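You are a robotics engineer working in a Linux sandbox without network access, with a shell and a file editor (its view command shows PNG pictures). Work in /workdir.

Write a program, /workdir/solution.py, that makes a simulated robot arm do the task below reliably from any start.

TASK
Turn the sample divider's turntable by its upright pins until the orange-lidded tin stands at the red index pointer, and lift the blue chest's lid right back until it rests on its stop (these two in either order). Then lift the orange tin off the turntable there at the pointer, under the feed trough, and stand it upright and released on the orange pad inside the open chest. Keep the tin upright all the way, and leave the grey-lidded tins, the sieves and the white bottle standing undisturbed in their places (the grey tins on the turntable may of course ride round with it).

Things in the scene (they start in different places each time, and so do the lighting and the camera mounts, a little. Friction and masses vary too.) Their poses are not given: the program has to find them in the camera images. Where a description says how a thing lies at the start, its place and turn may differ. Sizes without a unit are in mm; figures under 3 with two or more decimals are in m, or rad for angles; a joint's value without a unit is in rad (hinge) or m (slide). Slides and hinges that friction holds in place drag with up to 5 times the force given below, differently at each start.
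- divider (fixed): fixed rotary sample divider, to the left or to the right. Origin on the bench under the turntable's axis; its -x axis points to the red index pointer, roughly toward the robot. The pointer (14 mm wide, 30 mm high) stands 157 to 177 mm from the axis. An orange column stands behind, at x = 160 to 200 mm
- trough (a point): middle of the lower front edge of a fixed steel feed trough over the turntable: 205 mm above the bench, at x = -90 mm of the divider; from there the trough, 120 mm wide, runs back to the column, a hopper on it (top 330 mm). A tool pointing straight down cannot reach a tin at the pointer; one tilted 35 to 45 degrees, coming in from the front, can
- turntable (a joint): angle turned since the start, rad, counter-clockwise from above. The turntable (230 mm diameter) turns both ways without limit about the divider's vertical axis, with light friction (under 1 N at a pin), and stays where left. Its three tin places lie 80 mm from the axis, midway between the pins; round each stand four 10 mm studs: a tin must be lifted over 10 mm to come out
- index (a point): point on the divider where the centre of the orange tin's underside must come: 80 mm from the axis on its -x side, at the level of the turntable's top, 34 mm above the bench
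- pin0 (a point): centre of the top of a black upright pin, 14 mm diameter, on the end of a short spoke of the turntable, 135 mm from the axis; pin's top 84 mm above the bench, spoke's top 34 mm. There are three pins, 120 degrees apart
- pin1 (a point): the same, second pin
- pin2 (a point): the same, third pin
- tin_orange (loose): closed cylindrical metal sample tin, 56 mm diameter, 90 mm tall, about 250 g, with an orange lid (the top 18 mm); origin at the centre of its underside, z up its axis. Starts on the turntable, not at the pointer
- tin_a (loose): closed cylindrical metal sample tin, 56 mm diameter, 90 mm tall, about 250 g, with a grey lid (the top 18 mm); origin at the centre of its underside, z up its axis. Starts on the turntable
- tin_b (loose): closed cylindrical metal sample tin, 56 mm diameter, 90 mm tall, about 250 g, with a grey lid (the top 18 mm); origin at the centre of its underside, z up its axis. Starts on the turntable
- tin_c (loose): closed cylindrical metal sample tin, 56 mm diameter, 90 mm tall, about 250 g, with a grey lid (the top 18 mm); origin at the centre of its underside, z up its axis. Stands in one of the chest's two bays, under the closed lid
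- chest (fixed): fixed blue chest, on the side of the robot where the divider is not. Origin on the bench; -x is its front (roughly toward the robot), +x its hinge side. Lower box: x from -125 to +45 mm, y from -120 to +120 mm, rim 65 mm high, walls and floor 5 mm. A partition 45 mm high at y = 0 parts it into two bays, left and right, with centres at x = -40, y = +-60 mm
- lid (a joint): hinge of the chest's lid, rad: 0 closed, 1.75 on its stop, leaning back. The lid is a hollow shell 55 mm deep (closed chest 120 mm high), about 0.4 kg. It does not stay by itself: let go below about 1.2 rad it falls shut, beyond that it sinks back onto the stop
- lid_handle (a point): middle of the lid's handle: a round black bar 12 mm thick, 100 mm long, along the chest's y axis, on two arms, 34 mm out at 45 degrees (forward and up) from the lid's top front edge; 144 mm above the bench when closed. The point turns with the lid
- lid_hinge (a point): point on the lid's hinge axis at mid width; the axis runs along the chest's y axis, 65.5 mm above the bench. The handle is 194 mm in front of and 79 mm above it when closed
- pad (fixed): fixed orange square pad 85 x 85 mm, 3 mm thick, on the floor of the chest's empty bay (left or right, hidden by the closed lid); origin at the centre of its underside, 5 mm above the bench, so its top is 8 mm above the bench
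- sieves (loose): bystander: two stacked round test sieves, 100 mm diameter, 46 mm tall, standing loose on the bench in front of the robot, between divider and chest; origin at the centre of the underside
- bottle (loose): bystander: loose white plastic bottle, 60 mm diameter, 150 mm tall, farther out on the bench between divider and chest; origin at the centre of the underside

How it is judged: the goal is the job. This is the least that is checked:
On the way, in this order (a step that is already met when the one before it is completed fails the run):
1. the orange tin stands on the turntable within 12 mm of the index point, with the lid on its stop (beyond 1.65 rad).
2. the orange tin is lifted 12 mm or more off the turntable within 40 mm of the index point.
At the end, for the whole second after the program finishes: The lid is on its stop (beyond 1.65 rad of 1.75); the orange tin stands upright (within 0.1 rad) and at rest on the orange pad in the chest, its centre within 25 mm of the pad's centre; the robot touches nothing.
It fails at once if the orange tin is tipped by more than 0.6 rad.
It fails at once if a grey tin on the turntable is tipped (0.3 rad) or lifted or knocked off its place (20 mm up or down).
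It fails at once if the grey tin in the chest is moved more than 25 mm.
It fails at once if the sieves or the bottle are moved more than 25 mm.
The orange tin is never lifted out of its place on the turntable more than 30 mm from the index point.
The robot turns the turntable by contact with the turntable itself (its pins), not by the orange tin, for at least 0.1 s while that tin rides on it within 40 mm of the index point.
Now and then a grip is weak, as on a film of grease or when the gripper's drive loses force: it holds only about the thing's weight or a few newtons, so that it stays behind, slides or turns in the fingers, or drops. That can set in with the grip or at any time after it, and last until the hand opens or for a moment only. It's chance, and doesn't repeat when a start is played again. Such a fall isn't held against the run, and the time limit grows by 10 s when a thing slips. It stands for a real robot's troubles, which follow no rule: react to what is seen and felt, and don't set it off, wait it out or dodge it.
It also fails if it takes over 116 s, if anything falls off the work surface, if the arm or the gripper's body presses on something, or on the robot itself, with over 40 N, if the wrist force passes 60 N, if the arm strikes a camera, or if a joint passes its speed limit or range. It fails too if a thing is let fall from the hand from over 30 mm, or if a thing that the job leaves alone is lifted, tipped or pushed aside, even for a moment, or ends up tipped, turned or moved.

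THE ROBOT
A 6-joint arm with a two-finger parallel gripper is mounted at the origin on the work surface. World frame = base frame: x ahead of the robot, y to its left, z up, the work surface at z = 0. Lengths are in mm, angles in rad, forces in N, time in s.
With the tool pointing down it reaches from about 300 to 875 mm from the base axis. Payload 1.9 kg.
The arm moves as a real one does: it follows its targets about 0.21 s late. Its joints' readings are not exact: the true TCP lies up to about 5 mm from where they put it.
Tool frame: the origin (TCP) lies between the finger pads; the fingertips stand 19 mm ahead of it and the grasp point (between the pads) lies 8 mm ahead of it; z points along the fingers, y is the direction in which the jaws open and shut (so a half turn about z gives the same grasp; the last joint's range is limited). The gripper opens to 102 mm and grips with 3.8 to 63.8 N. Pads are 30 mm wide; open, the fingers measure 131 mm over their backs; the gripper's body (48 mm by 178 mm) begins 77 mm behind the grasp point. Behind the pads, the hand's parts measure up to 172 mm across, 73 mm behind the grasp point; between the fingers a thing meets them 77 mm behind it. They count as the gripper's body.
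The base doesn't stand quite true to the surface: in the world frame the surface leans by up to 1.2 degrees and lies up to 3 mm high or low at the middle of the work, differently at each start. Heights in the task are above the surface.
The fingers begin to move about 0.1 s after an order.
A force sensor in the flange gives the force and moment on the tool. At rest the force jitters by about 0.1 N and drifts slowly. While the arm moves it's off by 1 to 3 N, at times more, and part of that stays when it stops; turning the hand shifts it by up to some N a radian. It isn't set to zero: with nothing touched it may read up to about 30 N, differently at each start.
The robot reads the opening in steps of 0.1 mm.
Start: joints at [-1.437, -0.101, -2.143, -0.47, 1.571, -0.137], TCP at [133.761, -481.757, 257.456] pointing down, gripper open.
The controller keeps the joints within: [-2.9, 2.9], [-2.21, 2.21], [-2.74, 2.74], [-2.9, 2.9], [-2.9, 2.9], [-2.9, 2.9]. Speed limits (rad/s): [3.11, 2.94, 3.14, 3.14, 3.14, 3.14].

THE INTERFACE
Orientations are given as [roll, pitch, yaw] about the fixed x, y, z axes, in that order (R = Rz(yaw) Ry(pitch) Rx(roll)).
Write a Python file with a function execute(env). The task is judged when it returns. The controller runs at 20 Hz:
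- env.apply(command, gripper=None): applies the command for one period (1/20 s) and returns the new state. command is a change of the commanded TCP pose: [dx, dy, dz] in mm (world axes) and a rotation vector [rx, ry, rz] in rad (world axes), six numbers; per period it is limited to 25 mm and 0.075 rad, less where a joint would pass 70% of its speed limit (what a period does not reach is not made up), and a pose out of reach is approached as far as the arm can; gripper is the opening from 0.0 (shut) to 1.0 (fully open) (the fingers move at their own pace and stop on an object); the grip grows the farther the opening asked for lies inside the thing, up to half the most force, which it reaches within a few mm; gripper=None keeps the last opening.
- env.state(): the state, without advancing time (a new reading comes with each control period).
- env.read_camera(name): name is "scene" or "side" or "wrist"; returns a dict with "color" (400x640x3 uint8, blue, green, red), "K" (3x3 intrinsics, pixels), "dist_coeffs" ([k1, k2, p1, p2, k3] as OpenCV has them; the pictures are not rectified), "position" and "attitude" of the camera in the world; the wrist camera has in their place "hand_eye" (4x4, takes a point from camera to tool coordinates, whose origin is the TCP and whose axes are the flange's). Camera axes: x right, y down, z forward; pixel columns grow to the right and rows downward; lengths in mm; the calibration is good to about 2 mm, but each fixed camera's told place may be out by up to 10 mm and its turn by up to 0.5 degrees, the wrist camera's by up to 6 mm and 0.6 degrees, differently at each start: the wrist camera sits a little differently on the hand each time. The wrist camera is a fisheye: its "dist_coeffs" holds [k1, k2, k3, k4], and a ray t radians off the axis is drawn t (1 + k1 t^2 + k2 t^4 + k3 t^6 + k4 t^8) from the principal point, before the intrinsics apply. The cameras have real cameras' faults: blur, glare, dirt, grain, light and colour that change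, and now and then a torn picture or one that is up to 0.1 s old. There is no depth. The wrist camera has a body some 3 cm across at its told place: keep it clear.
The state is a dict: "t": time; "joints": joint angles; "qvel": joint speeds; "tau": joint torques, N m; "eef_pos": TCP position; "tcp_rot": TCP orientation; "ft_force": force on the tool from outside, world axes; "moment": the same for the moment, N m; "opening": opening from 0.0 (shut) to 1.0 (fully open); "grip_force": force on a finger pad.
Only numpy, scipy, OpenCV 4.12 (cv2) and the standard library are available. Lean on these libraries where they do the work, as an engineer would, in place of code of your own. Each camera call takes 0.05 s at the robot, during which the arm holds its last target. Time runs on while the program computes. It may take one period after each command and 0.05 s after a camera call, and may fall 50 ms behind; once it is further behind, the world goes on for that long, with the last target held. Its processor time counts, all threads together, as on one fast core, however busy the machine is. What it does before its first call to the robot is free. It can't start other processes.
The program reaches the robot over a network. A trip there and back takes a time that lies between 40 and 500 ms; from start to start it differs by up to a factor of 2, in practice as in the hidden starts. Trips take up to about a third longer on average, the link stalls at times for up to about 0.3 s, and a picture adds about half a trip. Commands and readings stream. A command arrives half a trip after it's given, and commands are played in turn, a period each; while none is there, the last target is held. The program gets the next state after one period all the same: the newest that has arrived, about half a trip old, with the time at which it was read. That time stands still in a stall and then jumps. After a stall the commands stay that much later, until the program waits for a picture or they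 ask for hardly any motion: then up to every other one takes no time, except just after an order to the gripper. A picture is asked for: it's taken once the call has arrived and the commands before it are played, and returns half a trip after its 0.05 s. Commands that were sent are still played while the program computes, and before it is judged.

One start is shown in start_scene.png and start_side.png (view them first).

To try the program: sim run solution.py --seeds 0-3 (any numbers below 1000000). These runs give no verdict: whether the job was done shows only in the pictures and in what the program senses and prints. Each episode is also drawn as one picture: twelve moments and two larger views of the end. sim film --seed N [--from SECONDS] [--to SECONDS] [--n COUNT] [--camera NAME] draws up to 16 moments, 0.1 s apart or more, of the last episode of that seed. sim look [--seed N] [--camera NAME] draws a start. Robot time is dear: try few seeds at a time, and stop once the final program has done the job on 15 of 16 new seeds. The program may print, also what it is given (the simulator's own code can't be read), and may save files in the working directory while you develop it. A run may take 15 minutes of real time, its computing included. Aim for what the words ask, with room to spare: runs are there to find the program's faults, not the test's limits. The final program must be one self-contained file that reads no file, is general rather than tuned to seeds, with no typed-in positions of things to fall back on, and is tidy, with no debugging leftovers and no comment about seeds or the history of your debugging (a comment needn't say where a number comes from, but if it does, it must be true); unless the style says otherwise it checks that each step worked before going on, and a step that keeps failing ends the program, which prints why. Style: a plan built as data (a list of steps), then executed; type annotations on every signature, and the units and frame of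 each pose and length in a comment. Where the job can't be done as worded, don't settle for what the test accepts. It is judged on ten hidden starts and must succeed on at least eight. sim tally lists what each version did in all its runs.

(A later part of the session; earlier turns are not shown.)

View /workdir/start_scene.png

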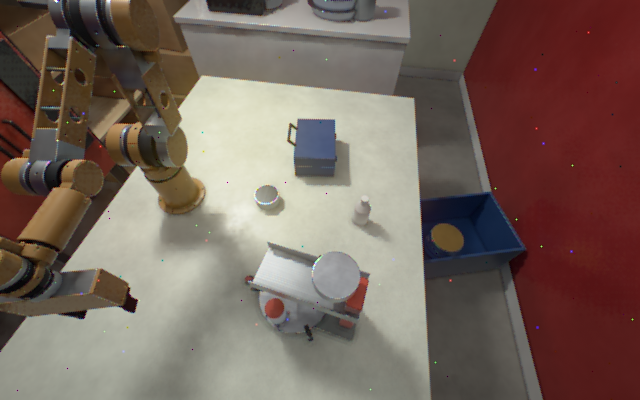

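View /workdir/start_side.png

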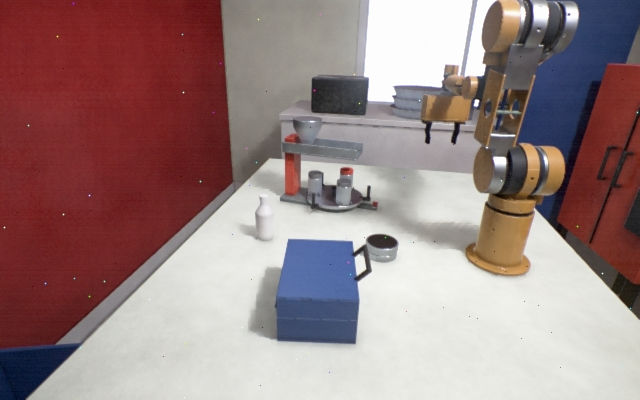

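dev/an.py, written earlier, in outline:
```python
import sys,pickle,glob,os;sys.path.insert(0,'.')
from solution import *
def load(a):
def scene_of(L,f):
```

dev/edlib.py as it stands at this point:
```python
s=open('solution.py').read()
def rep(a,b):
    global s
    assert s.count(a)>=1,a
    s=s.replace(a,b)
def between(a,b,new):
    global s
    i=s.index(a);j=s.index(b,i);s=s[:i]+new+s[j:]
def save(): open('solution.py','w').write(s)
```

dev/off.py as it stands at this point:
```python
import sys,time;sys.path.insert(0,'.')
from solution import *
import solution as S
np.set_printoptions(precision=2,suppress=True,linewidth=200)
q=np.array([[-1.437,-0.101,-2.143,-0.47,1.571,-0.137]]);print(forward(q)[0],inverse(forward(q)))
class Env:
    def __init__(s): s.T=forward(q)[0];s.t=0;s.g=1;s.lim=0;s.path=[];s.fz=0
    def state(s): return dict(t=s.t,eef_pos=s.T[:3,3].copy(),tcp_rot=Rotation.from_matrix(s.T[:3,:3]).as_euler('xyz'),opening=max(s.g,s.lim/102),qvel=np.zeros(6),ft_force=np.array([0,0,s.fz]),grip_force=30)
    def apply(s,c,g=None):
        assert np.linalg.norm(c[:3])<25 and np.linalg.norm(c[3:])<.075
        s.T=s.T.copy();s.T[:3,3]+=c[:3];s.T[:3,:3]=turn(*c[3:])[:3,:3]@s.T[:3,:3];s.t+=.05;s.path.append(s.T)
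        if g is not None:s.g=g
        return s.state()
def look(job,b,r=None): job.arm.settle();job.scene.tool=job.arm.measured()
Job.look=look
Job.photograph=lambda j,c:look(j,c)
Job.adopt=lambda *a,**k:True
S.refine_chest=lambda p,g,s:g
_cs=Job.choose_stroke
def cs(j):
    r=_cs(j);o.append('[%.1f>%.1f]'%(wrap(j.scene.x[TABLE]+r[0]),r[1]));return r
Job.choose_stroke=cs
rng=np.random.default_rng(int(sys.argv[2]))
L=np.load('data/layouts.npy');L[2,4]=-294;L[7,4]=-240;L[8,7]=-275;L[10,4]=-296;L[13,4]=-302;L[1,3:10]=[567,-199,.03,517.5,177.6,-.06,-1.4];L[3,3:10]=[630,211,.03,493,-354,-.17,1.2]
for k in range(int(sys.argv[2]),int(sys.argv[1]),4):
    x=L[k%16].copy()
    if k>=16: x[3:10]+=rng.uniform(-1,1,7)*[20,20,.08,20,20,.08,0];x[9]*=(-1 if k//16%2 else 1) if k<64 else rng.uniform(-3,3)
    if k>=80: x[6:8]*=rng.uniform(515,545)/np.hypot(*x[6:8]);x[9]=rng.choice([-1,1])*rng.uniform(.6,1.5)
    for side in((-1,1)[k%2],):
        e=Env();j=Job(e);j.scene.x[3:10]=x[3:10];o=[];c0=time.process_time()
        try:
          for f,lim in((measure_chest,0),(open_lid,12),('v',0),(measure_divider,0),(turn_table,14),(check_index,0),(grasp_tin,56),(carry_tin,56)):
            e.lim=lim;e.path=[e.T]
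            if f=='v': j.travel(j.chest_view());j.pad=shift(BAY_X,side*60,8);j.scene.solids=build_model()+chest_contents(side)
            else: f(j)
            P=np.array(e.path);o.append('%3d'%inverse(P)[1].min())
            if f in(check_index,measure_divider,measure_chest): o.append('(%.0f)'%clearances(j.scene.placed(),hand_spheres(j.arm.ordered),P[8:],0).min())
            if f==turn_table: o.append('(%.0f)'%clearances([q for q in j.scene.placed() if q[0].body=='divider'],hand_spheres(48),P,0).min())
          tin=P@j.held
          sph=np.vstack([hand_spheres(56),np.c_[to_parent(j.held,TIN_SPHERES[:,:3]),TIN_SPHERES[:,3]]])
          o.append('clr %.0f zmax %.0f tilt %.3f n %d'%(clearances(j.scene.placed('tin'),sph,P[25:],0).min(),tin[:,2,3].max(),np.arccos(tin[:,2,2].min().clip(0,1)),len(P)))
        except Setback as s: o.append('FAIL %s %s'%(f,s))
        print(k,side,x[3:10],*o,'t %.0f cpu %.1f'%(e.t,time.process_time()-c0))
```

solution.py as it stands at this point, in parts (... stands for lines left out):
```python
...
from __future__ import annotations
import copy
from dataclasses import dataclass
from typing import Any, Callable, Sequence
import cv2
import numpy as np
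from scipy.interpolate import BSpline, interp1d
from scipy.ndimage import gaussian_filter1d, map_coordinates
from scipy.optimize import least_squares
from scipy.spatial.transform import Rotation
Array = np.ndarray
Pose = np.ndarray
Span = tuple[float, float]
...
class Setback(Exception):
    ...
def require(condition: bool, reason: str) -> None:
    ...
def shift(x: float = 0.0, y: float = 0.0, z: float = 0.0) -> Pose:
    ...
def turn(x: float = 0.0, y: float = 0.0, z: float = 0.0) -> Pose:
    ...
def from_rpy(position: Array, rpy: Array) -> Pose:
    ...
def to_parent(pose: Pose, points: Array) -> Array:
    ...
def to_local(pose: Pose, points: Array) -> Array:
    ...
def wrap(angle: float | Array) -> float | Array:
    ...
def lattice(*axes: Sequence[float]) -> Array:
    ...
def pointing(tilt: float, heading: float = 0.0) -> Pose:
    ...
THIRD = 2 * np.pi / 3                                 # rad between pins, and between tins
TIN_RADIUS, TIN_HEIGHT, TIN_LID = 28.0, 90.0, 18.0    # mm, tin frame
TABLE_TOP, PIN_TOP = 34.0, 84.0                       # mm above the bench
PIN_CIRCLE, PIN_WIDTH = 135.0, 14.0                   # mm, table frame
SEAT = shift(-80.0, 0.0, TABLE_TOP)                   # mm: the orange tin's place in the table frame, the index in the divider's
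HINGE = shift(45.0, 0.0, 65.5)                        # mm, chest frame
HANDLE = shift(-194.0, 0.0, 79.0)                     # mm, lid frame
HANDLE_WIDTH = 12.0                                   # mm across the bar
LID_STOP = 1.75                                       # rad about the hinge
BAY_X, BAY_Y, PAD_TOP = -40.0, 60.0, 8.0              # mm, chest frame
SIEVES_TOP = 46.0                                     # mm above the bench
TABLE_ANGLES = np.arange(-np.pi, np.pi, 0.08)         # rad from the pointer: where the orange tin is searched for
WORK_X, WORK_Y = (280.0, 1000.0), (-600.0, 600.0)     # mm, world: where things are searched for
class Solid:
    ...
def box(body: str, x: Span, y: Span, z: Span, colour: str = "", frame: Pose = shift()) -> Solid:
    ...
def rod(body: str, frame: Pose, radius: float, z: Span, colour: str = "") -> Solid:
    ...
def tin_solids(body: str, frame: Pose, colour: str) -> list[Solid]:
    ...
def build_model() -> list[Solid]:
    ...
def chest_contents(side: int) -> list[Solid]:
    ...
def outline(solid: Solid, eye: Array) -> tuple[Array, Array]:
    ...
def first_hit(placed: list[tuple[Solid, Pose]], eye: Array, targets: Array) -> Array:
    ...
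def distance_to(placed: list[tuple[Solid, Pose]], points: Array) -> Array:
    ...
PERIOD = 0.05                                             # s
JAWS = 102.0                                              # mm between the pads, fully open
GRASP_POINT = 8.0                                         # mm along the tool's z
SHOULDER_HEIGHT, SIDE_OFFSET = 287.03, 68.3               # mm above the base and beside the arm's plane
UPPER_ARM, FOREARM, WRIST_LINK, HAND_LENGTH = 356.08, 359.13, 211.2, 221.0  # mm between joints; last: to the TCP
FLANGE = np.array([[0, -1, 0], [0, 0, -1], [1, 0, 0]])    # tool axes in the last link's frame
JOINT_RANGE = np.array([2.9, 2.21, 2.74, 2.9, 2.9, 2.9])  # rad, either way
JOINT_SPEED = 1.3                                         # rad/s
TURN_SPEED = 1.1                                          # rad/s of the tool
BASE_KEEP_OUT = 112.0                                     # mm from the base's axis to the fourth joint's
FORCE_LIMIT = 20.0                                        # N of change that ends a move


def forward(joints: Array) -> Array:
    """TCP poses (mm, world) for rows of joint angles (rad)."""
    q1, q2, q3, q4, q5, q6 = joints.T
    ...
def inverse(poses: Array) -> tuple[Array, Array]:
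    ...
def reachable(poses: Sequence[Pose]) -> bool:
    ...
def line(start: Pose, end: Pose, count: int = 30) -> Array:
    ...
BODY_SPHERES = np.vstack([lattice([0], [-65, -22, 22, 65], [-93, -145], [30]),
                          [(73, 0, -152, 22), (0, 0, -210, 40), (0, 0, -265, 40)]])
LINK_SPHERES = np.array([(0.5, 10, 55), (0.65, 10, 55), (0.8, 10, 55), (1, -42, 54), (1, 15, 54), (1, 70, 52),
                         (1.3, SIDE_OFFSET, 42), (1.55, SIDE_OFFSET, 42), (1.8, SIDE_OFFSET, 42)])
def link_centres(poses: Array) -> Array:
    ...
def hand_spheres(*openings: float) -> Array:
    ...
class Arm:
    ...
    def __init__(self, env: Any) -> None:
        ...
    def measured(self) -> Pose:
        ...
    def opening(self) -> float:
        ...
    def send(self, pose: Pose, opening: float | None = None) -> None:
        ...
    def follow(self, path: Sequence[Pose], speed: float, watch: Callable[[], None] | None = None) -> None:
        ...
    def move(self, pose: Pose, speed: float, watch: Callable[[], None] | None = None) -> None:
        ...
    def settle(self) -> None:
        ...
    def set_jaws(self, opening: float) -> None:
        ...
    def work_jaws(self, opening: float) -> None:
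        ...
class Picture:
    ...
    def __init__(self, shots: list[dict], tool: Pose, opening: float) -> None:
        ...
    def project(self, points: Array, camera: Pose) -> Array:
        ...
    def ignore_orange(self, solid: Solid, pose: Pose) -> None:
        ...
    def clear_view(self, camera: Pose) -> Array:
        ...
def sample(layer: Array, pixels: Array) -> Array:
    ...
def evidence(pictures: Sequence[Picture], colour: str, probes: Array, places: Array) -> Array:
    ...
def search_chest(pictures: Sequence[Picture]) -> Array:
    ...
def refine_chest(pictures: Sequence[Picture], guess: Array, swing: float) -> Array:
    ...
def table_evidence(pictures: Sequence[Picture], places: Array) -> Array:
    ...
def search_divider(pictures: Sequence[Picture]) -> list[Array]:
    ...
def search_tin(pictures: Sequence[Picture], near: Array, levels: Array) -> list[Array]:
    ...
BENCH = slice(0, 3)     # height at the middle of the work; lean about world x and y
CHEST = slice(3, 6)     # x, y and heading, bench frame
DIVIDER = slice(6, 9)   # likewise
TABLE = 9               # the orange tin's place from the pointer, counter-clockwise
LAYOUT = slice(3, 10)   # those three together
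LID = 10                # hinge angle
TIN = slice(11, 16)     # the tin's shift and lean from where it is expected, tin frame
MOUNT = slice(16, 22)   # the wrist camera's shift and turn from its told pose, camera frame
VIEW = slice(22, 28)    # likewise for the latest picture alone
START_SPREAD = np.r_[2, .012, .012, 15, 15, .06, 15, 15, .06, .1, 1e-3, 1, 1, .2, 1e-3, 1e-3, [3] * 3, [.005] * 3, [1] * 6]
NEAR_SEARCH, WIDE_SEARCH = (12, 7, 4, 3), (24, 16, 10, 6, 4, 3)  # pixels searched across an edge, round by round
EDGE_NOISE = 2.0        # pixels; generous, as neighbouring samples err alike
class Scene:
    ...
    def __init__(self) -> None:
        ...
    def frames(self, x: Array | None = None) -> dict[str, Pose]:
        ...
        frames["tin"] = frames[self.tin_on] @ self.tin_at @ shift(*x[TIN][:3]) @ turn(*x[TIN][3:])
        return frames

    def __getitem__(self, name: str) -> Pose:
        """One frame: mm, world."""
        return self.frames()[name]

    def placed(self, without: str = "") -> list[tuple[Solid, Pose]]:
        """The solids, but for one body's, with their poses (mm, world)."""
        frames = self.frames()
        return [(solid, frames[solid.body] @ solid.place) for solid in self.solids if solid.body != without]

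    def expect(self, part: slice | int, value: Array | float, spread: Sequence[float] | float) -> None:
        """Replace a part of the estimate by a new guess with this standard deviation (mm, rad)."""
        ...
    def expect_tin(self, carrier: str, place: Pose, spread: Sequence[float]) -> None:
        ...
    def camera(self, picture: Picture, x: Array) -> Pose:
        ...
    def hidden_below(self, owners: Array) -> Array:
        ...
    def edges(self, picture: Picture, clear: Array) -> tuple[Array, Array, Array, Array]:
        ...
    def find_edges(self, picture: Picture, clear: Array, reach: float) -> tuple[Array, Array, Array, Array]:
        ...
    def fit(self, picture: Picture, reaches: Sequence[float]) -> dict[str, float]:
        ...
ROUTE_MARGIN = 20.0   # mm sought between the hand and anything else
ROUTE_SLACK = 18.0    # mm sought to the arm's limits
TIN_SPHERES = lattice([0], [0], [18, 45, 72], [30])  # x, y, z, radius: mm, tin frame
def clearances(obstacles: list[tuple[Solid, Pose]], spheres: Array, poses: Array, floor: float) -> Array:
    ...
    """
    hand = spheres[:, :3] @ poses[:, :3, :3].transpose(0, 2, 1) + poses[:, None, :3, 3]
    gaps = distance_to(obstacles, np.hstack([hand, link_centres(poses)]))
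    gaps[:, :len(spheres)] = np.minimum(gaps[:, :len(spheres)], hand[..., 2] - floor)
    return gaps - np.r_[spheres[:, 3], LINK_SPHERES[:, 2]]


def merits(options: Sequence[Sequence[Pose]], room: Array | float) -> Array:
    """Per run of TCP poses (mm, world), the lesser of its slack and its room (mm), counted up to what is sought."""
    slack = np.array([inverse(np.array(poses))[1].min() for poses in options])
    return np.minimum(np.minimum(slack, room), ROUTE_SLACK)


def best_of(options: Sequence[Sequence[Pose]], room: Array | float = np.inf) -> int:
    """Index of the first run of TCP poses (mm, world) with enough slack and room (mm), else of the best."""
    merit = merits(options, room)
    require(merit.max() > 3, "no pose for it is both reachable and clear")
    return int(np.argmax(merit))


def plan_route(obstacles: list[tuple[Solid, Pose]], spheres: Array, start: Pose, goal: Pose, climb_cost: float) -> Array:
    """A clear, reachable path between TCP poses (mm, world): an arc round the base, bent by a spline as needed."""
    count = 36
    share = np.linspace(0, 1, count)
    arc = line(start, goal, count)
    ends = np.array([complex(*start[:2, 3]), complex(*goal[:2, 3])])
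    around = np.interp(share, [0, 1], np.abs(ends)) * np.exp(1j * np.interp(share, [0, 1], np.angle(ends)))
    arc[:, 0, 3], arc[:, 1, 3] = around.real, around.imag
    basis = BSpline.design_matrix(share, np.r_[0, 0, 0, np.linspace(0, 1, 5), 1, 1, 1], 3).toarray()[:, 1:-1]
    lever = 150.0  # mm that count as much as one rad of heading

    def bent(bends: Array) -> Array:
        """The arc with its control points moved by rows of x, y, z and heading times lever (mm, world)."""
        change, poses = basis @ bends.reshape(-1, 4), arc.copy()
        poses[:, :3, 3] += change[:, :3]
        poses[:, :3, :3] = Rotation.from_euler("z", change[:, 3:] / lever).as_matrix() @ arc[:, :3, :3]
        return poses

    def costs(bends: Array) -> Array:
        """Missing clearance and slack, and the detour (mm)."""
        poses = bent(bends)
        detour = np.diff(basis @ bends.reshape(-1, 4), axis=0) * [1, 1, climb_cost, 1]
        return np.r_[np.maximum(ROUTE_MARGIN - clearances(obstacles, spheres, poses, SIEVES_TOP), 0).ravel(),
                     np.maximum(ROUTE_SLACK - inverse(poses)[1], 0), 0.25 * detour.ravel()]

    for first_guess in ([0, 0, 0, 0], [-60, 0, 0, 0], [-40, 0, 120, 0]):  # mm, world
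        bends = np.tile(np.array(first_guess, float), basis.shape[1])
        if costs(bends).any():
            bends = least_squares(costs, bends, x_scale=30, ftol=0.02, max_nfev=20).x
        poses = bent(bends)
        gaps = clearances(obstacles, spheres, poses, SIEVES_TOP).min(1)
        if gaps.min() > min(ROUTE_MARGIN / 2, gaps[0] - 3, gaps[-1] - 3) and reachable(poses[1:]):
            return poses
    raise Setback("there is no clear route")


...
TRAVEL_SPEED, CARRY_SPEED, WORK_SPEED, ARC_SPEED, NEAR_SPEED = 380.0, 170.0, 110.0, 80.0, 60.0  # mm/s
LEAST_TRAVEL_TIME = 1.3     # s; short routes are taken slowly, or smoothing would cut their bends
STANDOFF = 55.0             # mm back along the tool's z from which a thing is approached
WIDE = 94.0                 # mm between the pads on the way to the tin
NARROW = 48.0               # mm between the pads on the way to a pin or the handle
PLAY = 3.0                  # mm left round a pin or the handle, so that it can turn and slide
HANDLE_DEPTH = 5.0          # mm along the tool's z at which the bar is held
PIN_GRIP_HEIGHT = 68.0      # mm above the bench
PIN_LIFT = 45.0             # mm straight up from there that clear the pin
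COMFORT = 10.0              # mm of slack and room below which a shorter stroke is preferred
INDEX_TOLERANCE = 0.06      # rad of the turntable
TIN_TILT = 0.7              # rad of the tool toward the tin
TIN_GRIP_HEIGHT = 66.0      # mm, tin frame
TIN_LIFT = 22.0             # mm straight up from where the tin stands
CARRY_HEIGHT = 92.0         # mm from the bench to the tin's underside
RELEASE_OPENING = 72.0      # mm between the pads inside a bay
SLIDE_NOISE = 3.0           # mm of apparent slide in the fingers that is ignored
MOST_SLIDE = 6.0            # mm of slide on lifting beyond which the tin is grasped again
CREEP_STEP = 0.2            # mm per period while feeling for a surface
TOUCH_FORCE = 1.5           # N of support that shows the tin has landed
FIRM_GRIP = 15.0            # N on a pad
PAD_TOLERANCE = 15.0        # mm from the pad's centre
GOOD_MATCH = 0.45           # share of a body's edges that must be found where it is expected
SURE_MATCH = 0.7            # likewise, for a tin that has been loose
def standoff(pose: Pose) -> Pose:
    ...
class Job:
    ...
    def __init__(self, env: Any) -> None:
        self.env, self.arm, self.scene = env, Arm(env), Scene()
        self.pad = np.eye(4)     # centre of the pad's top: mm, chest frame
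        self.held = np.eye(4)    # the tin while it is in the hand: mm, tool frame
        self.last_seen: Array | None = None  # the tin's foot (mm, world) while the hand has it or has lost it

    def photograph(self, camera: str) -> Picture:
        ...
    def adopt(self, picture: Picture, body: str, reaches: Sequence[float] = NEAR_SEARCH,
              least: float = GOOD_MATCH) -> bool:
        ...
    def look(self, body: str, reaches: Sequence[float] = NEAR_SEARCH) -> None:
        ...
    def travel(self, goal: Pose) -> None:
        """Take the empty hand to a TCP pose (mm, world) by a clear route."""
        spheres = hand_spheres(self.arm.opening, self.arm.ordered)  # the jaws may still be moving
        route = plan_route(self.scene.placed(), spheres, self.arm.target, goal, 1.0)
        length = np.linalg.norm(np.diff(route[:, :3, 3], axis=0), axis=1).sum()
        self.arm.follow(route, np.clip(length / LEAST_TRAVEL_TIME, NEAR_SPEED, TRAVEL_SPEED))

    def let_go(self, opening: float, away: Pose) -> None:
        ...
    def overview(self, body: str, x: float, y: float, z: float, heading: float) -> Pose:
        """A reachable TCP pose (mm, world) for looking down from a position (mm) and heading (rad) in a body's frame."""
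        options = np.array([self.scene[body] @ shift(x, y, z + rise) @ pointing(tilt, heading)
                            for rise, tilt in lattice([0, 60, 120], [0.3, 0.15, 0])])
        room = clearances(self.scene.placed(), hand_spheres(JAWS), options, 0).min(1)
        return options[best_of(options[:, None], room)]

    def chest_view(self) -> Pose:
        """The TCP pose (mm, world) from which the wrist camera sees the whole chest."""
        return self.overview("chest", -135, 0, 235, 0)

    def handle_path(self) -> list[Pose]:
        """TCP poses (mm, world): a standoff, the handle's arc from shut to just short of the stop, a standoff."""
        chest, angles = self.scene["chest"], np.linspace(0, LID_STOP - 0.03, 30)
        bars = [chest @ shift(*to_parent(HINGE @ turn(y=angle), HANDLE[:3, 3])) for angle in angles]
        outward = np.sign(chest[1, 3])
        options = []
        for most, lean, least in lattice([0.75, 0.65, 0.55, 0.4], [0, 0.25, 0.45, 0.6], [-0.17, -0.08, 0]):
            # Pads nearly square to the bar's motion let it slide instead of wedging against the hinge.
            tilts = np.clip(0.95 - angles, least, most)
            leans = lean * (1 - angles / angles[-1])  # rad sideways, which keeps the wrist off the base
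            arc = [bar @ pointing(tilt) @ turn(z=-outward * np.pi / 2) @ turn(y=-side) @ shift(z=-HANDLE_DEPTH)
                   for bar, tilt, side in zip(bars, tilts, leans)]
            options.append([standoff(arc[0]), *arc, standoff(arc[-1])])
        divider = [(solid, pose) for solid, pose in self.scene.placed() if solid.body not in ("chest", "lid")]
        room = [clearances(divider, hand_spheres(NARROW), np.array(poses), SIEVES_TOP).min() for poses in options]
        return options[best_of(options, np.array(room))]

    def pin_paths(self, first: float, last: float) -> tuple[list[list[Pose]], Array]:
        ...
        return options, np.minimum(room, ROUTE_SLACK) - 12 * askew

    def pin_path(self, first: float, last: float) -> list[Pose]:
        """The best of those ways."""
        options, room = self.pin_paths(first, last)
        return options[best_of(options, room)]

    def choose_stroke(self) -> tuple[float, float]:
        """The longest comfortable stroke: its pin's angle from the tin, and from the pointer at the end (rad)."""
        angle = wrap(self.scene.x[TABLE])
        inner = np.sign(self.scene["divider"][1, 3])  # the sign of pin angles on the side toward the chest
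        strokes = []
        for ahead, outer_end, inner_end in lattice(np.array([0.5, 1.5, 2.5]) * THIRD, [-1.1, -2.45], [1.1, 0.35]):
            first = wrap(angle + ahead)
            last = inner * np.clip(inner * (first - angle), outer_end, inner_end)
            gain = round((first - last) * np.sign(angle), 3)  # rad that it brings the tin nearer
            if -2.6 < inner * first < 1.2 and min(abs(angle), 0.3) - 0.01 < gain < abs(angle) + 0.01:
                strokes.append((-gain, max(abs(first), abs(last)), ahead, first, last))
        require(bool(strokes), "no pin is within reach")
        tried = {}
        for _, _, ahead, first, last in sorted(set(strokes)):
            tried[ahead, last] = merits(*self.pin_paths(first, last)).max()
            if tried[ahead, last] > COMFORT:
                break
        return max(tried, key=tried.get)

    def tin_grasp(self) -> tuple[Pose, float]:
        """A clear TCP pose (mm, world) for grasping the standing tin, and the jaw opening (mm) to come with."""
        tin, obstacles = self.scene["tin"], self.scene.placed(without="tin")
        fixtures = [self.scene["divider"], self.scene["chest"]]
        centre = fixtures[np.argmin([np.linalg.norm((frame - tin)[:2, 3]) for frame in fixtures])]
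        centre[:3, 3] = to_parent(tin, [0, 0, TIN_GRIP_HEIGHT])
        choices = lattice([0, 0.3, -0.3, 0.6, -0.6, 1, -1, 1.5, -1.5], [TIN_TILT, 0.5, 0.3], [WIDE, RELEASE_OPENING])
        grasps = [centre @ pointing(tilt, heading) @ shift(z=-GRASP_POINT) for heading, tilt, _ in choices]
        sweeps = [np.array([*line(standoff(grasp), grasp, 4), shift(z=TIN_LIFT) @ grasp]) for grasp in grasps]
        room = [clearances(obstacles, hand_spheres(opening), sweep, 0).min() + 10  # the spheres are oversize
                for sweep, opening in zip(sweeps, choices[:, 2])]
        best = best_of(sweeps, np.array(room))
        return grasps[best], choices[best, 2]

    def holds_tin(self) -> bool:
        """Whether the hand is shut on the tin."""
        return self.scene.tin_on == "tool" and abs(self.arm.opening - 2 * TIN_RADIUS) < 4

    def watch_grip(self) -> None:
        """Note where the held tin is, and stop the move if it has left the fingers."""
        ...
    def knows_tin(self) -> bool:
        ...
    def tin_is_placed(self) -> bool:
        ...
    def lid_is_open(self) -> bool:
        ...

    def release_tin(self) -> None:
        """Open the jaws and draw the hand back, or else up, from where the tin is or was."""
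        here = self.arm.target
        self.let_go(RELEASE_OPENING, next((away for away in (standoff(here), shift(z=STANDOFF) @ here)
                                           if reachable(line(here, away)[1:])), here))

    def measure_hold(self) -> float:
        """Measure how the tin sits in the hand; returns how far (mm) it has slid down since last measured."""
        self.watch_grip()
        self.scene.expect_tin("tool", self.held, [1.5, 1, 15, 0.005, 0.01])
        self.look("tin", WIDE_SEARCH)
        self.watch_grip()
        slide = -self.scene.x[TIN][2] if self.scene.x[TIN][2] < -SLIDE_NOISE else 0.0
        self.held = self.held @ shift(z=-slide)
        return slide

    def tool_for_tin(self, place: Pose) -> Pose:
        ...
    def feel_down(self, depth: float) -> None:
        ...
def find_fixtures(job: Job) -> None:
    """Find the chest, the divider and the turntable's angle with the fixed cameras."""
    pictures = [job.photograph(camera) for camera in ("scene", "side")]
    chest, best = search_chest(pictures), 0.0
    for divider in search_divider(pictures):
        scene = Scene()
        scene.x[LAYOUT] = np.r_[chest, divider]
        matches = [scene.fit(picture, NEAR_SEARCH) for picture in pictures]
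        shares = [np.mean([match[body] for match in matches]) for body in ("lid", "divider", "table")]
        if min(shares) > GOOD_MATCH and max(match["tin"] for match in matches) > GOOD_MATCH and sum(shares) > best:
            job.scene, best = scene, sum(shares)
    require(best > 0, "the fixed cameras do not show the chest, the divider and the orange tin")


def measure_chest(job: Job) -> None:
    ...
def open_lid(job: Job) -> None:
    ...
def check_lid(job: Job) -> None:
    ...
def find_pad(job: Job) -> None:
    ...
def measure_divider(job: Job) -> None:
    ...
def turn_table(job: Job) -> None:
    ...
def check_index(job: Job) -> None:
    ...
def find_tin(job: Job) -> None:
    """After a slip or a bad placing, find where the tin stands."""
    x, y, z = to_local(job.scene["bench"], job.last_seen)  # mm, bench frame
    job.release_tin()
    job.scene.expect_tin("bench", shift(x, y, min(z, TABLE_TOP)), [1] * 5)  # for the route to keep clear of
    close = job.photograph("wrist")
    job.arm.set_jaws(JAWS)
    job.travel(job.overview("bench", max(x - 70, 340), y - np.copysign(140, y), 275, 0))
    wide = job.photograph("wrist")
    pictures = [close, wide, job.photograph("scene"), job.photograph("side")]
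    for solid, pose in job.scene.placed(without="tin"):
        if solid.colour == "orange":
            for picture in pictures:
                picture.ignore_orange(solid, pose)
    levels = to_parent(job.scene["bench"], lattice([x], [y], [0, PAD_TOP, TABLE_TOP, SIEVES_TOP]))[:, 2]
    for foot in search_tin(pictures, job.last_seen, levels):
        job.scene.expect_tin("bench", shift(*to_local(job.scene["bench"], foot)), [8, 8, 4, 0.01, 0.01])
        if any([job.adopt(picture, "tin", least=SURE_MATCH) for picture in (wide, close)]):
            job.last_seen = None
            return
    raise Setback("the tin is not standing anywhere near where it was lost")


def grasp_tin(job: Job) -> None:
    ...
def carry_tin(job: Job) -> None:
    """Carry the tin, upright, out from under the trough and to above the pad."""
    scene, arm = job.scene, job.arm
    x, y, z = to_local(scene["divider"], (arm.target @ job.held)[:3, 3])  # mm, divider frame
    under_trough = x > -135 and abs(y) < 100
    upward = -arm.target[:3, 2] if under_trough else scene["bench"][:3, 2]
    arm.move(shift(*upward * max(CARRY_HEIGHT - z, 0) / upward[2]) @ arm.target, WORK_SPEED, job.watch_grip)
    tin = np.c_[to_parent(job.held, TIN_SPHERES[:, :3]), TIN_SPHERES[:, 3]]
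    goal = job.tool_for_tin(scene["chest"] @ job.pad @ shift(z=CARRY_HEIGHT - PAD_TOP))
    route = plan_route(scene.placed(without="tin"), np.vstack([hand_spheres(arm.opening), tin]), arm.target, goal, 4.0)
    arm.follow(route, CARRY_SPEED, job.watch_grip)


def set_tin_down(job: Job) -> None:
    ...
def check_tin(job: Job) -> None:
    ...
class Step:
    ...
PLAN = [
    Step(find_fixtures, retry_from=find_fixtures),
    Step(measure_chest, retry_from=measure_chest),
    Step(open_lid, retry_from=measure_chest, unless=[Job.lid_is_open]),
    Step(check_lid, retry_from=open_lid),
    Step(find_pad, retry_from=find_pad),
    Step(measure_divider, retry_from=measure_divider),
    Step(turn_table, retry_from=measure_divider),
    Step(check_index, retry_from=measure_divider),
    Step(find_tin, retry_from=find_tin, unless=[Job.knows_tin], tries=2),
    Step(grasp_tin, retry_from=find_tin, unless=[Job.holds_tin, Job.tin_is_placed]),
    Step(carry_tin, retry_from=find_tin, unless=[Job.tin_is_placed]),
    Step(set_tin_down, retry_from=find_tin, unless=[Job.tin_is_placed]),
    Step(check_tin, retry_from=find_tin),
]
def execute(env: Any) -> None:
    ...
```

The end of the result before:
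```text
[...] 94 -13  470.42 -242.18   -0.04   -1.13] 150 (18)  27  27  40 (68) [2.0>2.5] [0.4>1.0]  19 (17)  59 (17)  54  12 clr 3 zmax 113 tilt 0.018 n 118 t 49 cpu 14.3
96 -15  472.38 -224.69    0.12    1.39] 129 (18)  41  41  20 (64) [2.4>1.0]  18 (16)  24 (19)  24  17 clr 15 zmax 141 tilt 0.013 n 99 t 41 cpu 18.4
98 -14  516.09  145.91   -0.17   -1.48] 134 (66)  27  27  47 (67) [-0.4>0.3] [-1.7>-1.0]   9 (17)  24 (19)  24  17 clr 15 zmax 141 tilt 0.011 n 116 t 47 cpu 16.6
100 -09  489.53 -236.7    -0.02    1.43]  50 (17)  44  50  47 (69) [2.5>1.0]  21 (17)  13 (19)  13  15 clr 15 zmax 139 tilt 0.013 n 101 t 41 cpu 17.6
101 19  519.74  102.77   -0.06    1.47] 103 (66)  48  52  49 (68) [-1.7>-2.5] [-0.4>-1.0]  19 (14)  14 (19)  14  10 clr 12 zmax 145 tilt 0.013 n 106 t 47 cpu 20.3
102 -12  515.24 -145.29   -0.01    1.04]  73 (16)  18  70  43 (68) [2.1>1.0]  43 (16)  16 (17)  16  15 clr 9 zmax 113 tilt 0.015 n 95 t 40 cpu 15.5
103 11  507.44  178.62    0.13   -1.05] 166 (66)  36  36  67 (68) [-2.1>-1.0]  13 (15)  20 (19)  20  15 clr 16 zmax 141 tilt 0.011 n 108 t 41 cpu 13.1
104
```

```bash
cd /workdir; python3 - <<'E'
import sys;sys.path.insert(0,'dev')
from an import *
for f in sorted(glob.glob('data/r_*'),key=os.path.getmtime)[2:]:
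    L=pickle.load(open(f,'rb'));q=np.array([r[0]['joints'] for r in L['states']])
    out=UPPER_ARM*np.sin(q[:,1])+FOREARM*np.sin(q[:,1]-q[:,2]);up=UPPER_ARM*np.cos(q[:,1])+FOREARM*np.cos(q[:,1]-q[:,2])
    i=np.argmin(out+1e3*(up>-40));print(f[7:15],'out %.0f up %.0f'%(out[i],up[i]),L['states'][i][3],'q3 %.3f'%q[:,2].min(),np.abs(q).max(0))
E
```

```text
21917025 out 226 up 103 measure_chest q3 -2.433 [1.44 0.12 2.43 1.03 1.72 0.48]
21925155 out 133 up -91 carry_tin q3 -2.691 [1.44 1.   2.69 2.6  2.22 2.13]
21925596 out 142 up -75 carry_tin q3 -2.690 [1.44 0.96 2.69 2.48 2.12 1.19]
21926645 out 144 up -73 carry_tin q3 -2.686 [1.44 0.96 2.69 2.48 2.48 2.11]
21985044 out 142 up -77 carry_tin q3 -2.688 [1.44 0.98 2.69 2.5  2.33 1.84]
22000525 out 162 up -41 open_lid q3 -2.670 [1.44 1.05 2.67 2.51 2.16 1.83]
22001213 out 151 up -79 carry_tin q3 -2.660 [1.44 0.97 2.66 2.5  2.31 1.32]
22001248 out 141 up -76 carry_tin q3 -2.691 [1.44 0.95 2.69 2.53 2.41 1.65]
22001417 out 149 up -78 open_lid q3 -2.667 [1.44 1.03 2.67 2.57 2.18 1.58]
22011922 out 146 up -68 carry_tin q3 -2.689 [1.44 0.85 2.69 2.45 2.3  1.92]
22028514 out 138 up -82 find_tin q3 -2.691 [1.44 0.99 2.69 2.55 2.19 2.05]
22033576 out 175 up -80 carry_tin q3 -2.598 [1.44 0.99 2.6  2.44 2.16 1.85]
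22034047 out 177 up -41 turn_table q3 -2.690 [1.44 0.82 2.69 2.19 2.45 2.22]
22036339 out 140 up -90 carry_tin q3 -2.689 [1.44 1.05 2.69 2.63 2.26 2.35]
22068230 out 186 up -41 open_lid q3 -2.609 [1.44 0.8  2.61 2.13 2.16 1.16]
22076208 out 141 up -83 turn_table q3 -2.685 [1.44 0.99 2.69 2.56 2.18 2.01]
22076583 out 126 up -128 turn_table q3 -2.716 [1.44 1.04 2.72 2.64 2.43 1.94]
22079131 out 164 up -136 turn_table q3 -2.649 [1.44 0.99 2.65 2.49 2.13 1.42]
22170795 out 156 up -85 carry_tin q3 -2.684 [1.44 0.91 2.68 2.47 2.17 2.18]
22178639 out 136 up 111 turn_table q3 -2.719 [1.44 0.95 2.72 1.74 2.43 2.71]
```

```bash
cd /workdir; python3 - <<'E'
import sys;sys.path.insert(0,'dev')
from edlib import *
rep('BASE_KEEP_OUT = 112.0','BASE_KEEP_OUT = 116.0')
between('def merits(','def plan_route','''def room_for(obstacles: list[tuple[Solid, Pose]], spheres: Array, options: Array) -> Array:
    """Per run of TCP poses (mm, world), the least gap (mm) from the arm and the hand's spheres to the obstacles."""
    return clearances(obstacles, spheres, options.reshape(-1, 4, 4), 0).reshape(len(options), -1).min(1)


def merits(options: Array, room: Array) -> Array:
    """Per run of TCP poses (mm, world), the lesser of its slack and its room (mm), counted up to what is sought."""
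    slack = inverse(options.reshape(-1, 4, 4))[1].reshape(len(options), -1).min(1)
    return np.minimum(np.minimum(slack, room), ROUTE_SLACK)


def best_of(options: Array, room: Array) -> int:
    """Index of the first run of TCP poses (mm, world) with enough slack and room (mm), else of the best."""
    merit = merits(options, room)
    require(merit.max() > 3, "no pose for it is both reachable and clear")
    return int(np.argmax(merit))


''')
rep('''def plan_route(obstacles: list[tuple[Solid, Pose]], spheres: Array, start: Pose, goal: Pose, climb_cost: float) -> Array:''','''def plan_route(obstacles: list[tuple[Solid, Pose]], spheres: Array, start: Pose, goal: Pose,
               climb_cost: float) -> Array:''')
rep('''    def placed(self, without: str = "") -> list[tuple[Solid, Pose]]:
        """The solids, but for one body's, with their poses (mm, world)."""''','''    def placed(self, without: Sequence[str] = ()) -> list[tuple[Solid, Pose]]:
        """The solids, but for some bodies', with their poses (mm, world)."""''')
rep('if solid.body != without]','if solid.body not in without]')
rep('without="tin"','without=["tin"]')
rep('''A reachable TCP pose (mm, world) for looking down from a position (mm) and heading (rad) in a body's frame.''','''A clear TCP pose (mm, world) for looking down from a position (mm) and heading (rad) in a body's frame.''')
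rep('''        room = clearances(self.scene.placed(), hand_spheres(JAWS), options, 0).min(1)
        return options[best_of(options[:, None], room)]''','''        return options[best_of(options, room_for(self.scene.placed(), hand_spheres(JAWS), options))]''')
between('    def handle_path','    def choose_stroke','''    def handle_path(self) -> Array:
        """TCP poses (mm, world): a standoff, the handle's arc from shut to just short of the stop, a standoff."""
        chest, angles = self.scene["chest"], np.linspace(0, LID_STOP - 0.03, 30)
        bars = [chest @ shift(*to_parent(HINGE @ turn(y=angle), HANDLE[:3, 3])) for angle in angles]
        across = turn(z=-np.sign(chest[1, 3]) * np.pi / 2)  # jaws across the bar, camera away from the divider
        paths = []
        for most, lean, least in lattice([0.75, 0.65, 0.55, 0.4], [0, 0.25, 0.45, 0.6], [-0.17, -0.08, 0]):
            # Pads nearly square to the bar's motion let it slide instead of wedging against the hinge.
            tilts = np.clip(0.95 - angles, least, most)
            leans = lean * (1 - angles / angles[-1])  # rad sideways, which keeps the wrist off the base
            arc = [bar @ pointing(tilt) @ across @ turn(y=-side) @ shift(z=-HANDLE_DEPTH)
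                   for bar, tilt, side in zip(bars, tilts, leans)]
            paths.append([standoff(arc[0]), *arc, standoff(arc[-1])])
        options, obstacles = np.array(paths), self.scene.placed(without=["chest", "lid"])
        return options[best_of(options, room_for(obstacles, hand_spheres(NARROW), options))]

    def pin_paths(self, first: float, last: float) -> tuple[Array, Array]:
        """Ways to lead a pin between two angles (rad) from the pointer, and the room (mm) that each leaves.

        A way is a run of TCP poses (mm, world): one above the start, the arc, one above the end.
        """
        divider, angles = self.scene["divider"], np.linspace(first, last, 16)
        pins = [divider @ turn(z=angle) @ shift(-PIN_CIRCLE, 0, PIN_GRIP_HEIGHT) for angle in angles]
        skews = [0, 0.3, -0.3, 0.6, -0.6, 0.85, -0.85]  # rad between the tool's heading and the spoke
        choices, paths = lattice([0.55, 0.45, 0.7], skews, skews), []
        for tilt, first_skew, last_skew in choices:
            grip = pointing(tilt) @ shift(z=-GRASP_POINT)
            arc = [pin @ turn(z=skew) @ grip for pin, skew in zip(pins, np.linspace(first_skew, last_skew, len(pins)))]
            paths.append([shift(z=PIN_LIFT) @ arc[0], *arc, shift(z=PIN_LIFT) @ arc[-1]])
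        tins = rod("divider", shift(), TIN_RADIUS - SEAT[0, 3], (0, TABLE_TOP + TIN_HEIGHT))  # wherever they ride
        options, obstacles = np.array(paths), [*self.scene.placed(["table", "tin"]), (tins, divider @ tins.place)]
        askew = np.abs(choices[:, 1:]).max(1)  # skewed pads wedge the pin, so skew counts as lost room
        return options, np.minimum(room_for(obstacles, BODY_SPHERES, options), ROUTE_SLACK) - 12 * askew

    def pin_path(self, first: float, last: float) -> Array:
        """The best of those ways: TCP poses (mm, world) between two angles (rad) from the pointer."""
        options, room = self.pin_paths(first, last)
        return options[best_of(options, room)]

''')
between('        choices = lattice([0, 0.3, -0.3, 0.6, -0.6, 1','    def holds_tin','''        choices = lattice([0, 0.3, -0.3, 0.6, -0.6, 1, -1, 1.5, -1.5], [TIN_TILT, 0.5, 0.3])  # heading, tilt: rad
        grasps = [centre @ pointing(tilt, heading) @ shift(z=-GRASP_POINT) for heading, tilt in choices]
        sweeps = np.array([[*line(standoff(grasp), grasp, 4), shift(z=TIN_LIFT) @ grasp] for grasp in grasps])
        openings = (WIDE, RELEASE_OPENING)
        room = np.array([room_for(obstacles, hand_spheres(opening), sweeps) for opening in openings])
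        room = np.minimum(room + 10, ROUTE_SLACK)  # the spheres are oversize
        best = best_of(sweeps, room.max(0))
        return grasps[best], openings[np.argmax(room[:, best])]

''')
between('        here = self.arm.target\n','    def measure_hold','''        here = self.arm.target
        ways_out = [away for away in (standoff(here), shift(z=STANDOFF) @ here) if reachable(line(here, away)[1:])]
        self.let_go(RELEASE_OPENING, ways_out[0] if ways_out else here)

''')
rep('''    for divider in search_divider''','''    for divider in search_divider''')
rep('''        self.pad = np.eye(4)     # c''','''        self.pad = np.eye(4)                 # c''');rep('''        self.held = np.eye(4)    # t''','''        self.held = np.eye(4)                # t''')
rep('''arm.target, goal, 4.0)''','''arm.target, goal, 4.0)''')
rep('''    route = plan_route(scene.placed(without=["tin"]), np.vstack([hand_spheres(arm.opening), tin]), arm.target, goal, 4.0)
''','''    spheres = np.vstack([hand_spheres(arm.opening), tin])
    route = plan_route(scene.placed(without=["tin"]), spheres, arm.target, goal, climb_cost=4.0)
''')
rep('self.arm.target, goal, 1.0)','self.arm.target, goal, climb_cost=1.0)')
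save()
E
sed -i "s/placed('tin')/placed(['tin'])/" dev/off.py
awk 'length>120{print FNR": "$0}' solution.py
for i in 0 1 2 3; do OMP_NUM_THREADS=1 python3 dev/off.py 64 $i | tail -n +5 | cut -c1-5,30- > /tmp/o$i.txt & done; wait; sort -n /tmp/o[0-3].txt | grep -e FAIL -e '\] \[' -e '>-\?2' -e '\[-\?2\..>' -e '\[-\?1\.[3-9]>' | cut -c1-190; cat /tmp/o[0-3].txt | wc -l; sed -n '1,/^# -* routes/p' solution.py | sed -n '215,420p'
```

```text
101: SEAT = shift(-80.0, 0.0, TABLE_TOP)                   # mm: the orange tin's place in the table frame, the index in the divider's
426:                      "dark": cv2.dilate(cv2.morphologyEx(green, cv2.MORPH_BLACKHAT, np.ones((11, 11))), np.ones((3, 3)))}
472:     """Per picture and place (x, y in mm and heading in rad; world), the mean hue at probes (mm, in the place's frame)."""
513:     fixed = 2 * evidence(pictures, "orange", column + [180, 0, 0], places) + evidence(pictures, "orange", pointer, places)
547: START_SPREAD = np.r_[2, .012, .012, 15, 15, .06, 15, 15, .06, .1, 1e-3, 1, 1, .2, 1e-3, 1e-3, [3] * 3, [.005] * 3, [1] * 6]
623:         """Search up to reach pixels across each edge: its body, its offset (pixels), whether found, and the Jacobian."""
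633:         drops = (profiles[:, :-8] - profiles[:, 8:]) * (sample(clear, probes[:, 4:-4]) > self.hidden_below(owners)[:, None])
645:             jacobian[:, i] = np.sum((picture.project(points, self.camera(picture, trial)) - pixels) * normals, 1) / nudge
1 1 [ 517.5   177.6    -0.06   -1.4 ]  97 (66)  60  68  32 (68) [-2.4>-1.0]   9 (15)  27 (19)  27  14 clr 12 zmax 96 tilt 0.015 n 101 t 40 cpu 9.2
16 -1   504.87 -235.02    0.11    1.11] 131 (18)  44  52  46 (68) [2.2>1.0]  37 (16)  37 (19)  37  10 clr 10 zmax 101 tilt 0.011 n 100 t 40 cpu 11.6
25 1   435.28  309.36   -0.21   -1.17]  56 (67)  40  56  49 (61) [-0.1>0.3] [-1.7>-1.0]  15 (19)  62 (18)  62  17 clr 16 zmax 115 tilt 0.010 n 108 t 46 cpu 12.3
33 1   502.13  182.54   -0.02   -1.4 ]  78 (66)  37  78  28 (68) [-2.4>-1.0]  28 (11)  25 (19)  25  17 clr 15 zmax 141 tilt 0.014 n 101 t 40 cpu 16.1
57 1   436.06  324.81   -0.25   -1.17]  65 (66)  40  65  53 (60) [-0.1>0.3] [-1.7>-1.0]  22 (20)  83 (19)  83  17 clr 13 zmax 101 tilt 0.009 n 110 t 46 cpu 10.6
64
        if solid.round:
            a, b = np.sum(rays[:, :2] ** 2, 1), rays[:, :2] @ origin[:2]
            root = np.sqrt(np.maximum(b * b - a * (origin[:2] @ origin[:2] - solid.half[0] ** 2), 0))
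            enter, leave = np.maximum(enter, (-b - root) / a), np.minimum(leave, (-b + root) / a)
        depths.append(np.where((enter < leave) & (enter > 0), enter, np.inf))
    return np.argmin(depths, 0) - 1


def distance_to(placed: list[tuple[Solid, Pose]], points: Array) -> Array:
    """Signed distance (mm) from each point (mm, world) to the nearest of the solids."""
    nearest = np.full(points.shape[:-1], np.inf)
    for solid, pose in placed:
        local = np.abs(to_local(pose, points))
        if solid.round:
            local[..., 0], local[..., 1] = np.hypot(local[..., 0], local[..., 1]), 0
        beyond = local - solid.half
        nearest = np.minimum(nearest, np.linalg.norm(np.maximum(beyond, 0), axis=-1) + np.minimum(beyond.max(-1), 0))
    return nearest


# ---------------------------------------------------------------------------- the arm

PERIOD = 0.05                                             # s
JAWS = 102.0                                              # mm between the pads, fully open
GRASP_POINT = 8.0                                         # mm along the tool's z
SHOULDER_HEIGHT, SIDE_OFFSET = 287.03, 68.3               # mm above the base and beside the arm's plane
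UPPER_ARM, FOREARM, WRIST_LINK, HAND_LENGTH = 356.08, 359.13, 211.2, 221.0  # mm between joints; last: to the TCP
FLANGE = np.array([[0, -1, 0], [0, 0, -1], [1, 0, 0]])    # tool axes in the last link's frame
JOINT_RANGE = np.array([2.9, 2.21, 2.74, 2.9, 2.9, 2.9])  # rad, either way
JOINT_SPEED = 1.3                                         # rad/s
TURN_SPEED = 1.1                                          # rad/s of the tool
BASE_KEEP_OUT = 116.0                                     # mm from the base's axis to the fourth joint's
FORCE_LIMIT = 20.0                                        # N of change that ends a move


def forward(joints: Array) -> Array:
    """TCP poses (mm, world) for rows of joint angles (rad)."""
    q1, q2, q3, q4, q5, q6 = joints.T
    pitches = np.array([q2, q2 - q3, q2 - q3 + q4])
    links = np.array([UPPER_ARM, FOREARM, WRIST_LINK])
    base = Rotation.from_euler("z", q1[:, None])
    wrist = base.apply(np.c_[links @ np.sin(pitches), SIDE_OFFSET + 0 * q1, SHOULDER_HEIGHT + links @ np.cos(pitches)])
    poses = np.tile(np.eye(4), (len(joints), 1, 1))
    poses[:, :3, :3] = (base * Rotation.from_euler("YZY", np.c_[pitches[2], q5, -q6])).as_matrix() @ FLANGE
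    poses[:, :3, 3] = wrist + HAND_LENGTH * poses[:, :3, 2]
    return poses


def inverse(poses: Array) -> tuple[Array, Array]:
    """Joint angles (rad) for TCP poses (mm, world), and the slack (mm) left to the arm's nearest limit."""
    x, y, z = (poses[:, :3, 3] - HAND_LENGTH * poses[:, :3, 2]).T
    reach = np.sqrt(np.maximum(x * x + y * y - SIDE_OFFSET ** 2, 0))
    q1 = np.arctan2(y, x) - np.arctan2(SIDE_OFFSET, reach)
    axes = Rotation.from_euler("z", -q1[:, None]).as_matrix() @ poses[:, :3, :3]
    pitch = np.arctan2(-axes[:, 2, 2], axes[:, 0, 2])
    out, up = reach - WRIST_LINK * np.sin(pitch), z - SHOULDER_HEIGHT - WRIST_LINK * np.cos(pitch)
    span = np.hypot(out, up)
    elbow = np.arccos(np.clip((span ** 2 - UPPER_ARM ** 2 - FOREARM ** 2) / (2 * UPPER_ARM * FOREARM), -1, 1))
    q2 = np.arctan2(out, up) - np.arctan2(FOREARM * np.sin(elbow), UPPER_ARM + FOREARM * np.cos(elbow))
    joints = np.c_[q1, q2, -elbow, pitch - q2 - elbow, np.arccos(-axes[:, 1, 2]),
                   np.arctan2(-axes[:, 1, 0], -axes[:, 1, 1])]
    slack = np.c_[(JOINT_RANGE - np.abs(joints)) * FOREARM, UPPER_ARM + FOREARM - 8 - span,
                  out - BASE_KEEP_OUT + np.maximum(up - 60, 0)]
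    return joints, slack.min(1)


def reachable(poses: Sequence[Pose]) -> bool:
    """Whether the arm can take all these TCP poses (mm, world)."""
    return bool(inverse(np.array(poses))[1].min() > 3)


def line(start: Pose, end: Pose, count: int = 30) -> Array:
    """Poses along the straight way between two poses (mm, world)."""
    share = np.linspace(0, 1, count)[:, None]
    twist = Rotation.from_matrix(end[:3, :3] @ start[:3, :3].T).as_rotvec()
    poses = np.tile(start, (count, 1, 1))
    poses[:, :3, :3] = Rotation.from_rotvec(share * twist).as_matrix() @ start[:3, :3]
    poses[:, :3, 3] += share * (end - start)[:3, 3]
    return poses


# Spheres round the hand's body, the camera and the wrist: x, y, z, radius; mm, tool frame.
BODY_SPHERES = np.vstack([lattice([0], [-65, -22, 22, 65], [-93, -145], [30]),
                          [(73, 0, -152, 22), (0, 0, -210, 40), (0, 0, -265, 40)]])


# Spheres round the links: station (0 elbow, 1 fourth joint, 2 wrist), offset to the arm's left (mm), radius (mm).
LINK_SPHERES = np.array([(0.5, 10, 55), (0.65, 10, 55), (0.8, 10, 55), (1, -42, 54), (1, 15, 54), (1, 70, 52),
                         (1.3, SIDE_OFFSET, 42), (1.55, SIDE_OFFSET, 42), (1.8, SIDE_OFFSET, 42)])


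def link_centres(poses: Array) -> Array:
    """Per TCP pose (mm, world), the centres (mm, world) of the spheres round the links."""
    q1, q2, q3, q4 = inverse(poses)[0].T[:4]
    pitches = np.c_[q2, q2 - q3, q2 - q3 + q4]
    station, left, _ = LINK_SPHERES.T
    lengths = np.clip(station + [[1], [0], [-1]], 0, 1) * [[UPPER_ARM], [FOREARM], [WRIST_LINK]]
    out, cos, sin = np.sin(pitches) @ lengths, np.cos(q1)[:, None], np.sin(q1)[:, None]
    return np.stack([cos * out - sin * left, sin * out + cos * left, SHOULDER_HEIGHT + np.cos(pitches) @ lengths], -1)


def hand_spheres(*openings: float) -> Array:
    """Those spheres, and more (mm, tool frame) round the fingers at each jaw opening (mm)."""
    fingers = [(0, side * (opening / 2 + y), z, radius) for opening in openings
               for side in (-1, 1) for y, z, radius in ((7, 5, 15), (12, -22, 18), (16, -50, 22))]
    return np.vstack([BODY_SPHERES, fingers])


class Arm:
    """Streams smooth motions and gripper orders to the controller."""

    def __init__(self, env: Any) -> None:
        self.env = env
        self.state = env.state()
        self.target = self.measured()  # commanded TCP pose: mm, world
        self.ordered = self.opening    # commanded jaw opening, mm

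    def measured(self) -> Pose:
        """The TCP pose as last read: mm, world."""
        return from_rpy(self.state["eef_pos"], self.state["tcp_rot"])

    @property
    def opening(self) -> float:
        """The gap between the pads, mm."""
        return self.state["opening"] * JAWS

    def send(self, pose: Pose, opening: float | None = None) -> None:
        """Command a TCP pose (mm, world), and perhaps a jaw opening (mm), for one period."""
        twist = Rotation.from_matrix(pose[:3, :3] @ self.target[:3, :3].T).as_rotvec()
        self.state = self.env.apply(np.r_[(pose - self.target)[:3, 3], twist],
                                    None if opening is None else opening / JAWS)
        self.target = pose
        if opening is not None:
            self.ordered = opening

    def follow(self, path: Sequence[Pose], speed: float, watch: Callable[[], None] | None = None) -> None:
        """Run through closely spaced TCP poses (mm, world) at a speed (mm/s), calling watch each period."""
        poses = np.array([self.target, *path])
        joints, slack = inverse(poses)
        require(slack[1:].min() > min(0, slack[0] - 1), "the move is out of the arm's reach")
        attitudes = Rotation.from_matrix(poses[:, :3, :3])
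        lapses = np.max([np.linalg.norm(np.diff(poses[:, :3, 3], axis=0), axis=1) / speed,
                         (attitudes[1:] * attitudes[:-1].inv()).magnitude() / TURN_SPEED,
                         np.abs(np.diff(joints, axis=0)).max(1) / JOINT_SPEED], axis=0)
        times = np.r_[0, np.cumsum(lapses + 1e-6)]
        blend = 2.0 if speed < 150 else 3.0  # periods
        ticks = np.arange(-2 * blend, times[-1] / PERIOD + 2 * blend + 1) * PERIOD
        timed = interp1d(times, joints, axis=0)(np.clip(ticks, 0, times[-1]))
        stream = forward(gaussian_filter1d(timed, blend, axis=0, mode="nearest", truncate=2))
        forces = []
        for i, pose in enumerate(stream):
            self.send(pose)
            forces.append(self.state["ft_force"])
            if np.linalg.norm(forces[-1] - forces[max(0, i - 12)]) > FORCE_LIMIT:
                for earlier in stream[max(0, i - 16):i][::-1]:
                    self.send(earlier)
                raise Setback("the hand met something")
            if watch:
                watch()

    def move(self, pose: Pose, speed: float, watch: Callable[[], None] | None = None) -> None:
        """Go straight to a TCP pose (mm, world) at a speed (mm/s)."""
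        self.follow(line(self.target, pose), speed, watch)

    def settle(self) -> None:
        """Wait until the arm has caught up and stands still."""
        for waited in range(30):
            self.send(self.target)
            gap = np.linalg.norm(self.state["eef_pos"] - self.target[:3, 3])  # mm
            if waited >= 4 and gap < 2.5 and np.abs(self.state["qvel"]).max() < 0.008:
                return

    def set_jaws(self, opening: float) -> None:
        """Order a jaw opening (mm) without waiting for it."""
        self.send(self.target, opening)

    def work_jaws(self, opening: float) -> None:
        """Order a jaw opening (mm) and wait until the fingers have stopped."""
        self.set_jaws(opening)
        since, last = self.state["t"] + 0.45, self.opening
        for _ in range(70):
            self.send(self.target)
            if abs(self.opening - last) > 0.25:
                since, last = self.state["t"], self.opening
            if self.state["t"] > since + 0.2:
                return


# ---------------------------------------------------------------------------- vision

class Picture:
    """The median of three frames from one camera (which removes torn ones), as colour cues."""

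    def __init__(self, shots: list[dict], tool: Pose, opening: float) -> None:
        """The TCP pose (mm, world) and the jaw opening (mm) are those at which the frames were taken."""
        shot = shots[-1]
        self.tool, self.opening = tool, opening
        self.matrix, self.distortion = np.array(shot["K"]), np.array(shot["dist_coeffs"])
        self.on_wrist = "hand_eye" in shot
        # The camera's told pose: mm, world.
        self.pose = tool @ shot["hand_eye"] if self.on_wrist else from_rpy(shot["position"], shot["attitude"])
        image = np.sort([s["color"] for s in shots], axis=0)[len(shots) // 2]
        image = cv2.GaussianBlur(cv2.medianBlur(image, 3).astype(np.float32), (0, 0), 0.7)
        self.shape = image.shape[:2]
        bench = self.project(lattice(np.arange(*WORK_X, 20), np.arange(*WORK_Y, 20), [0]), self.pose)
        columns, rows = bench[sample(self.clear_view(self.pose), bench) > 1].astype(int).T
```

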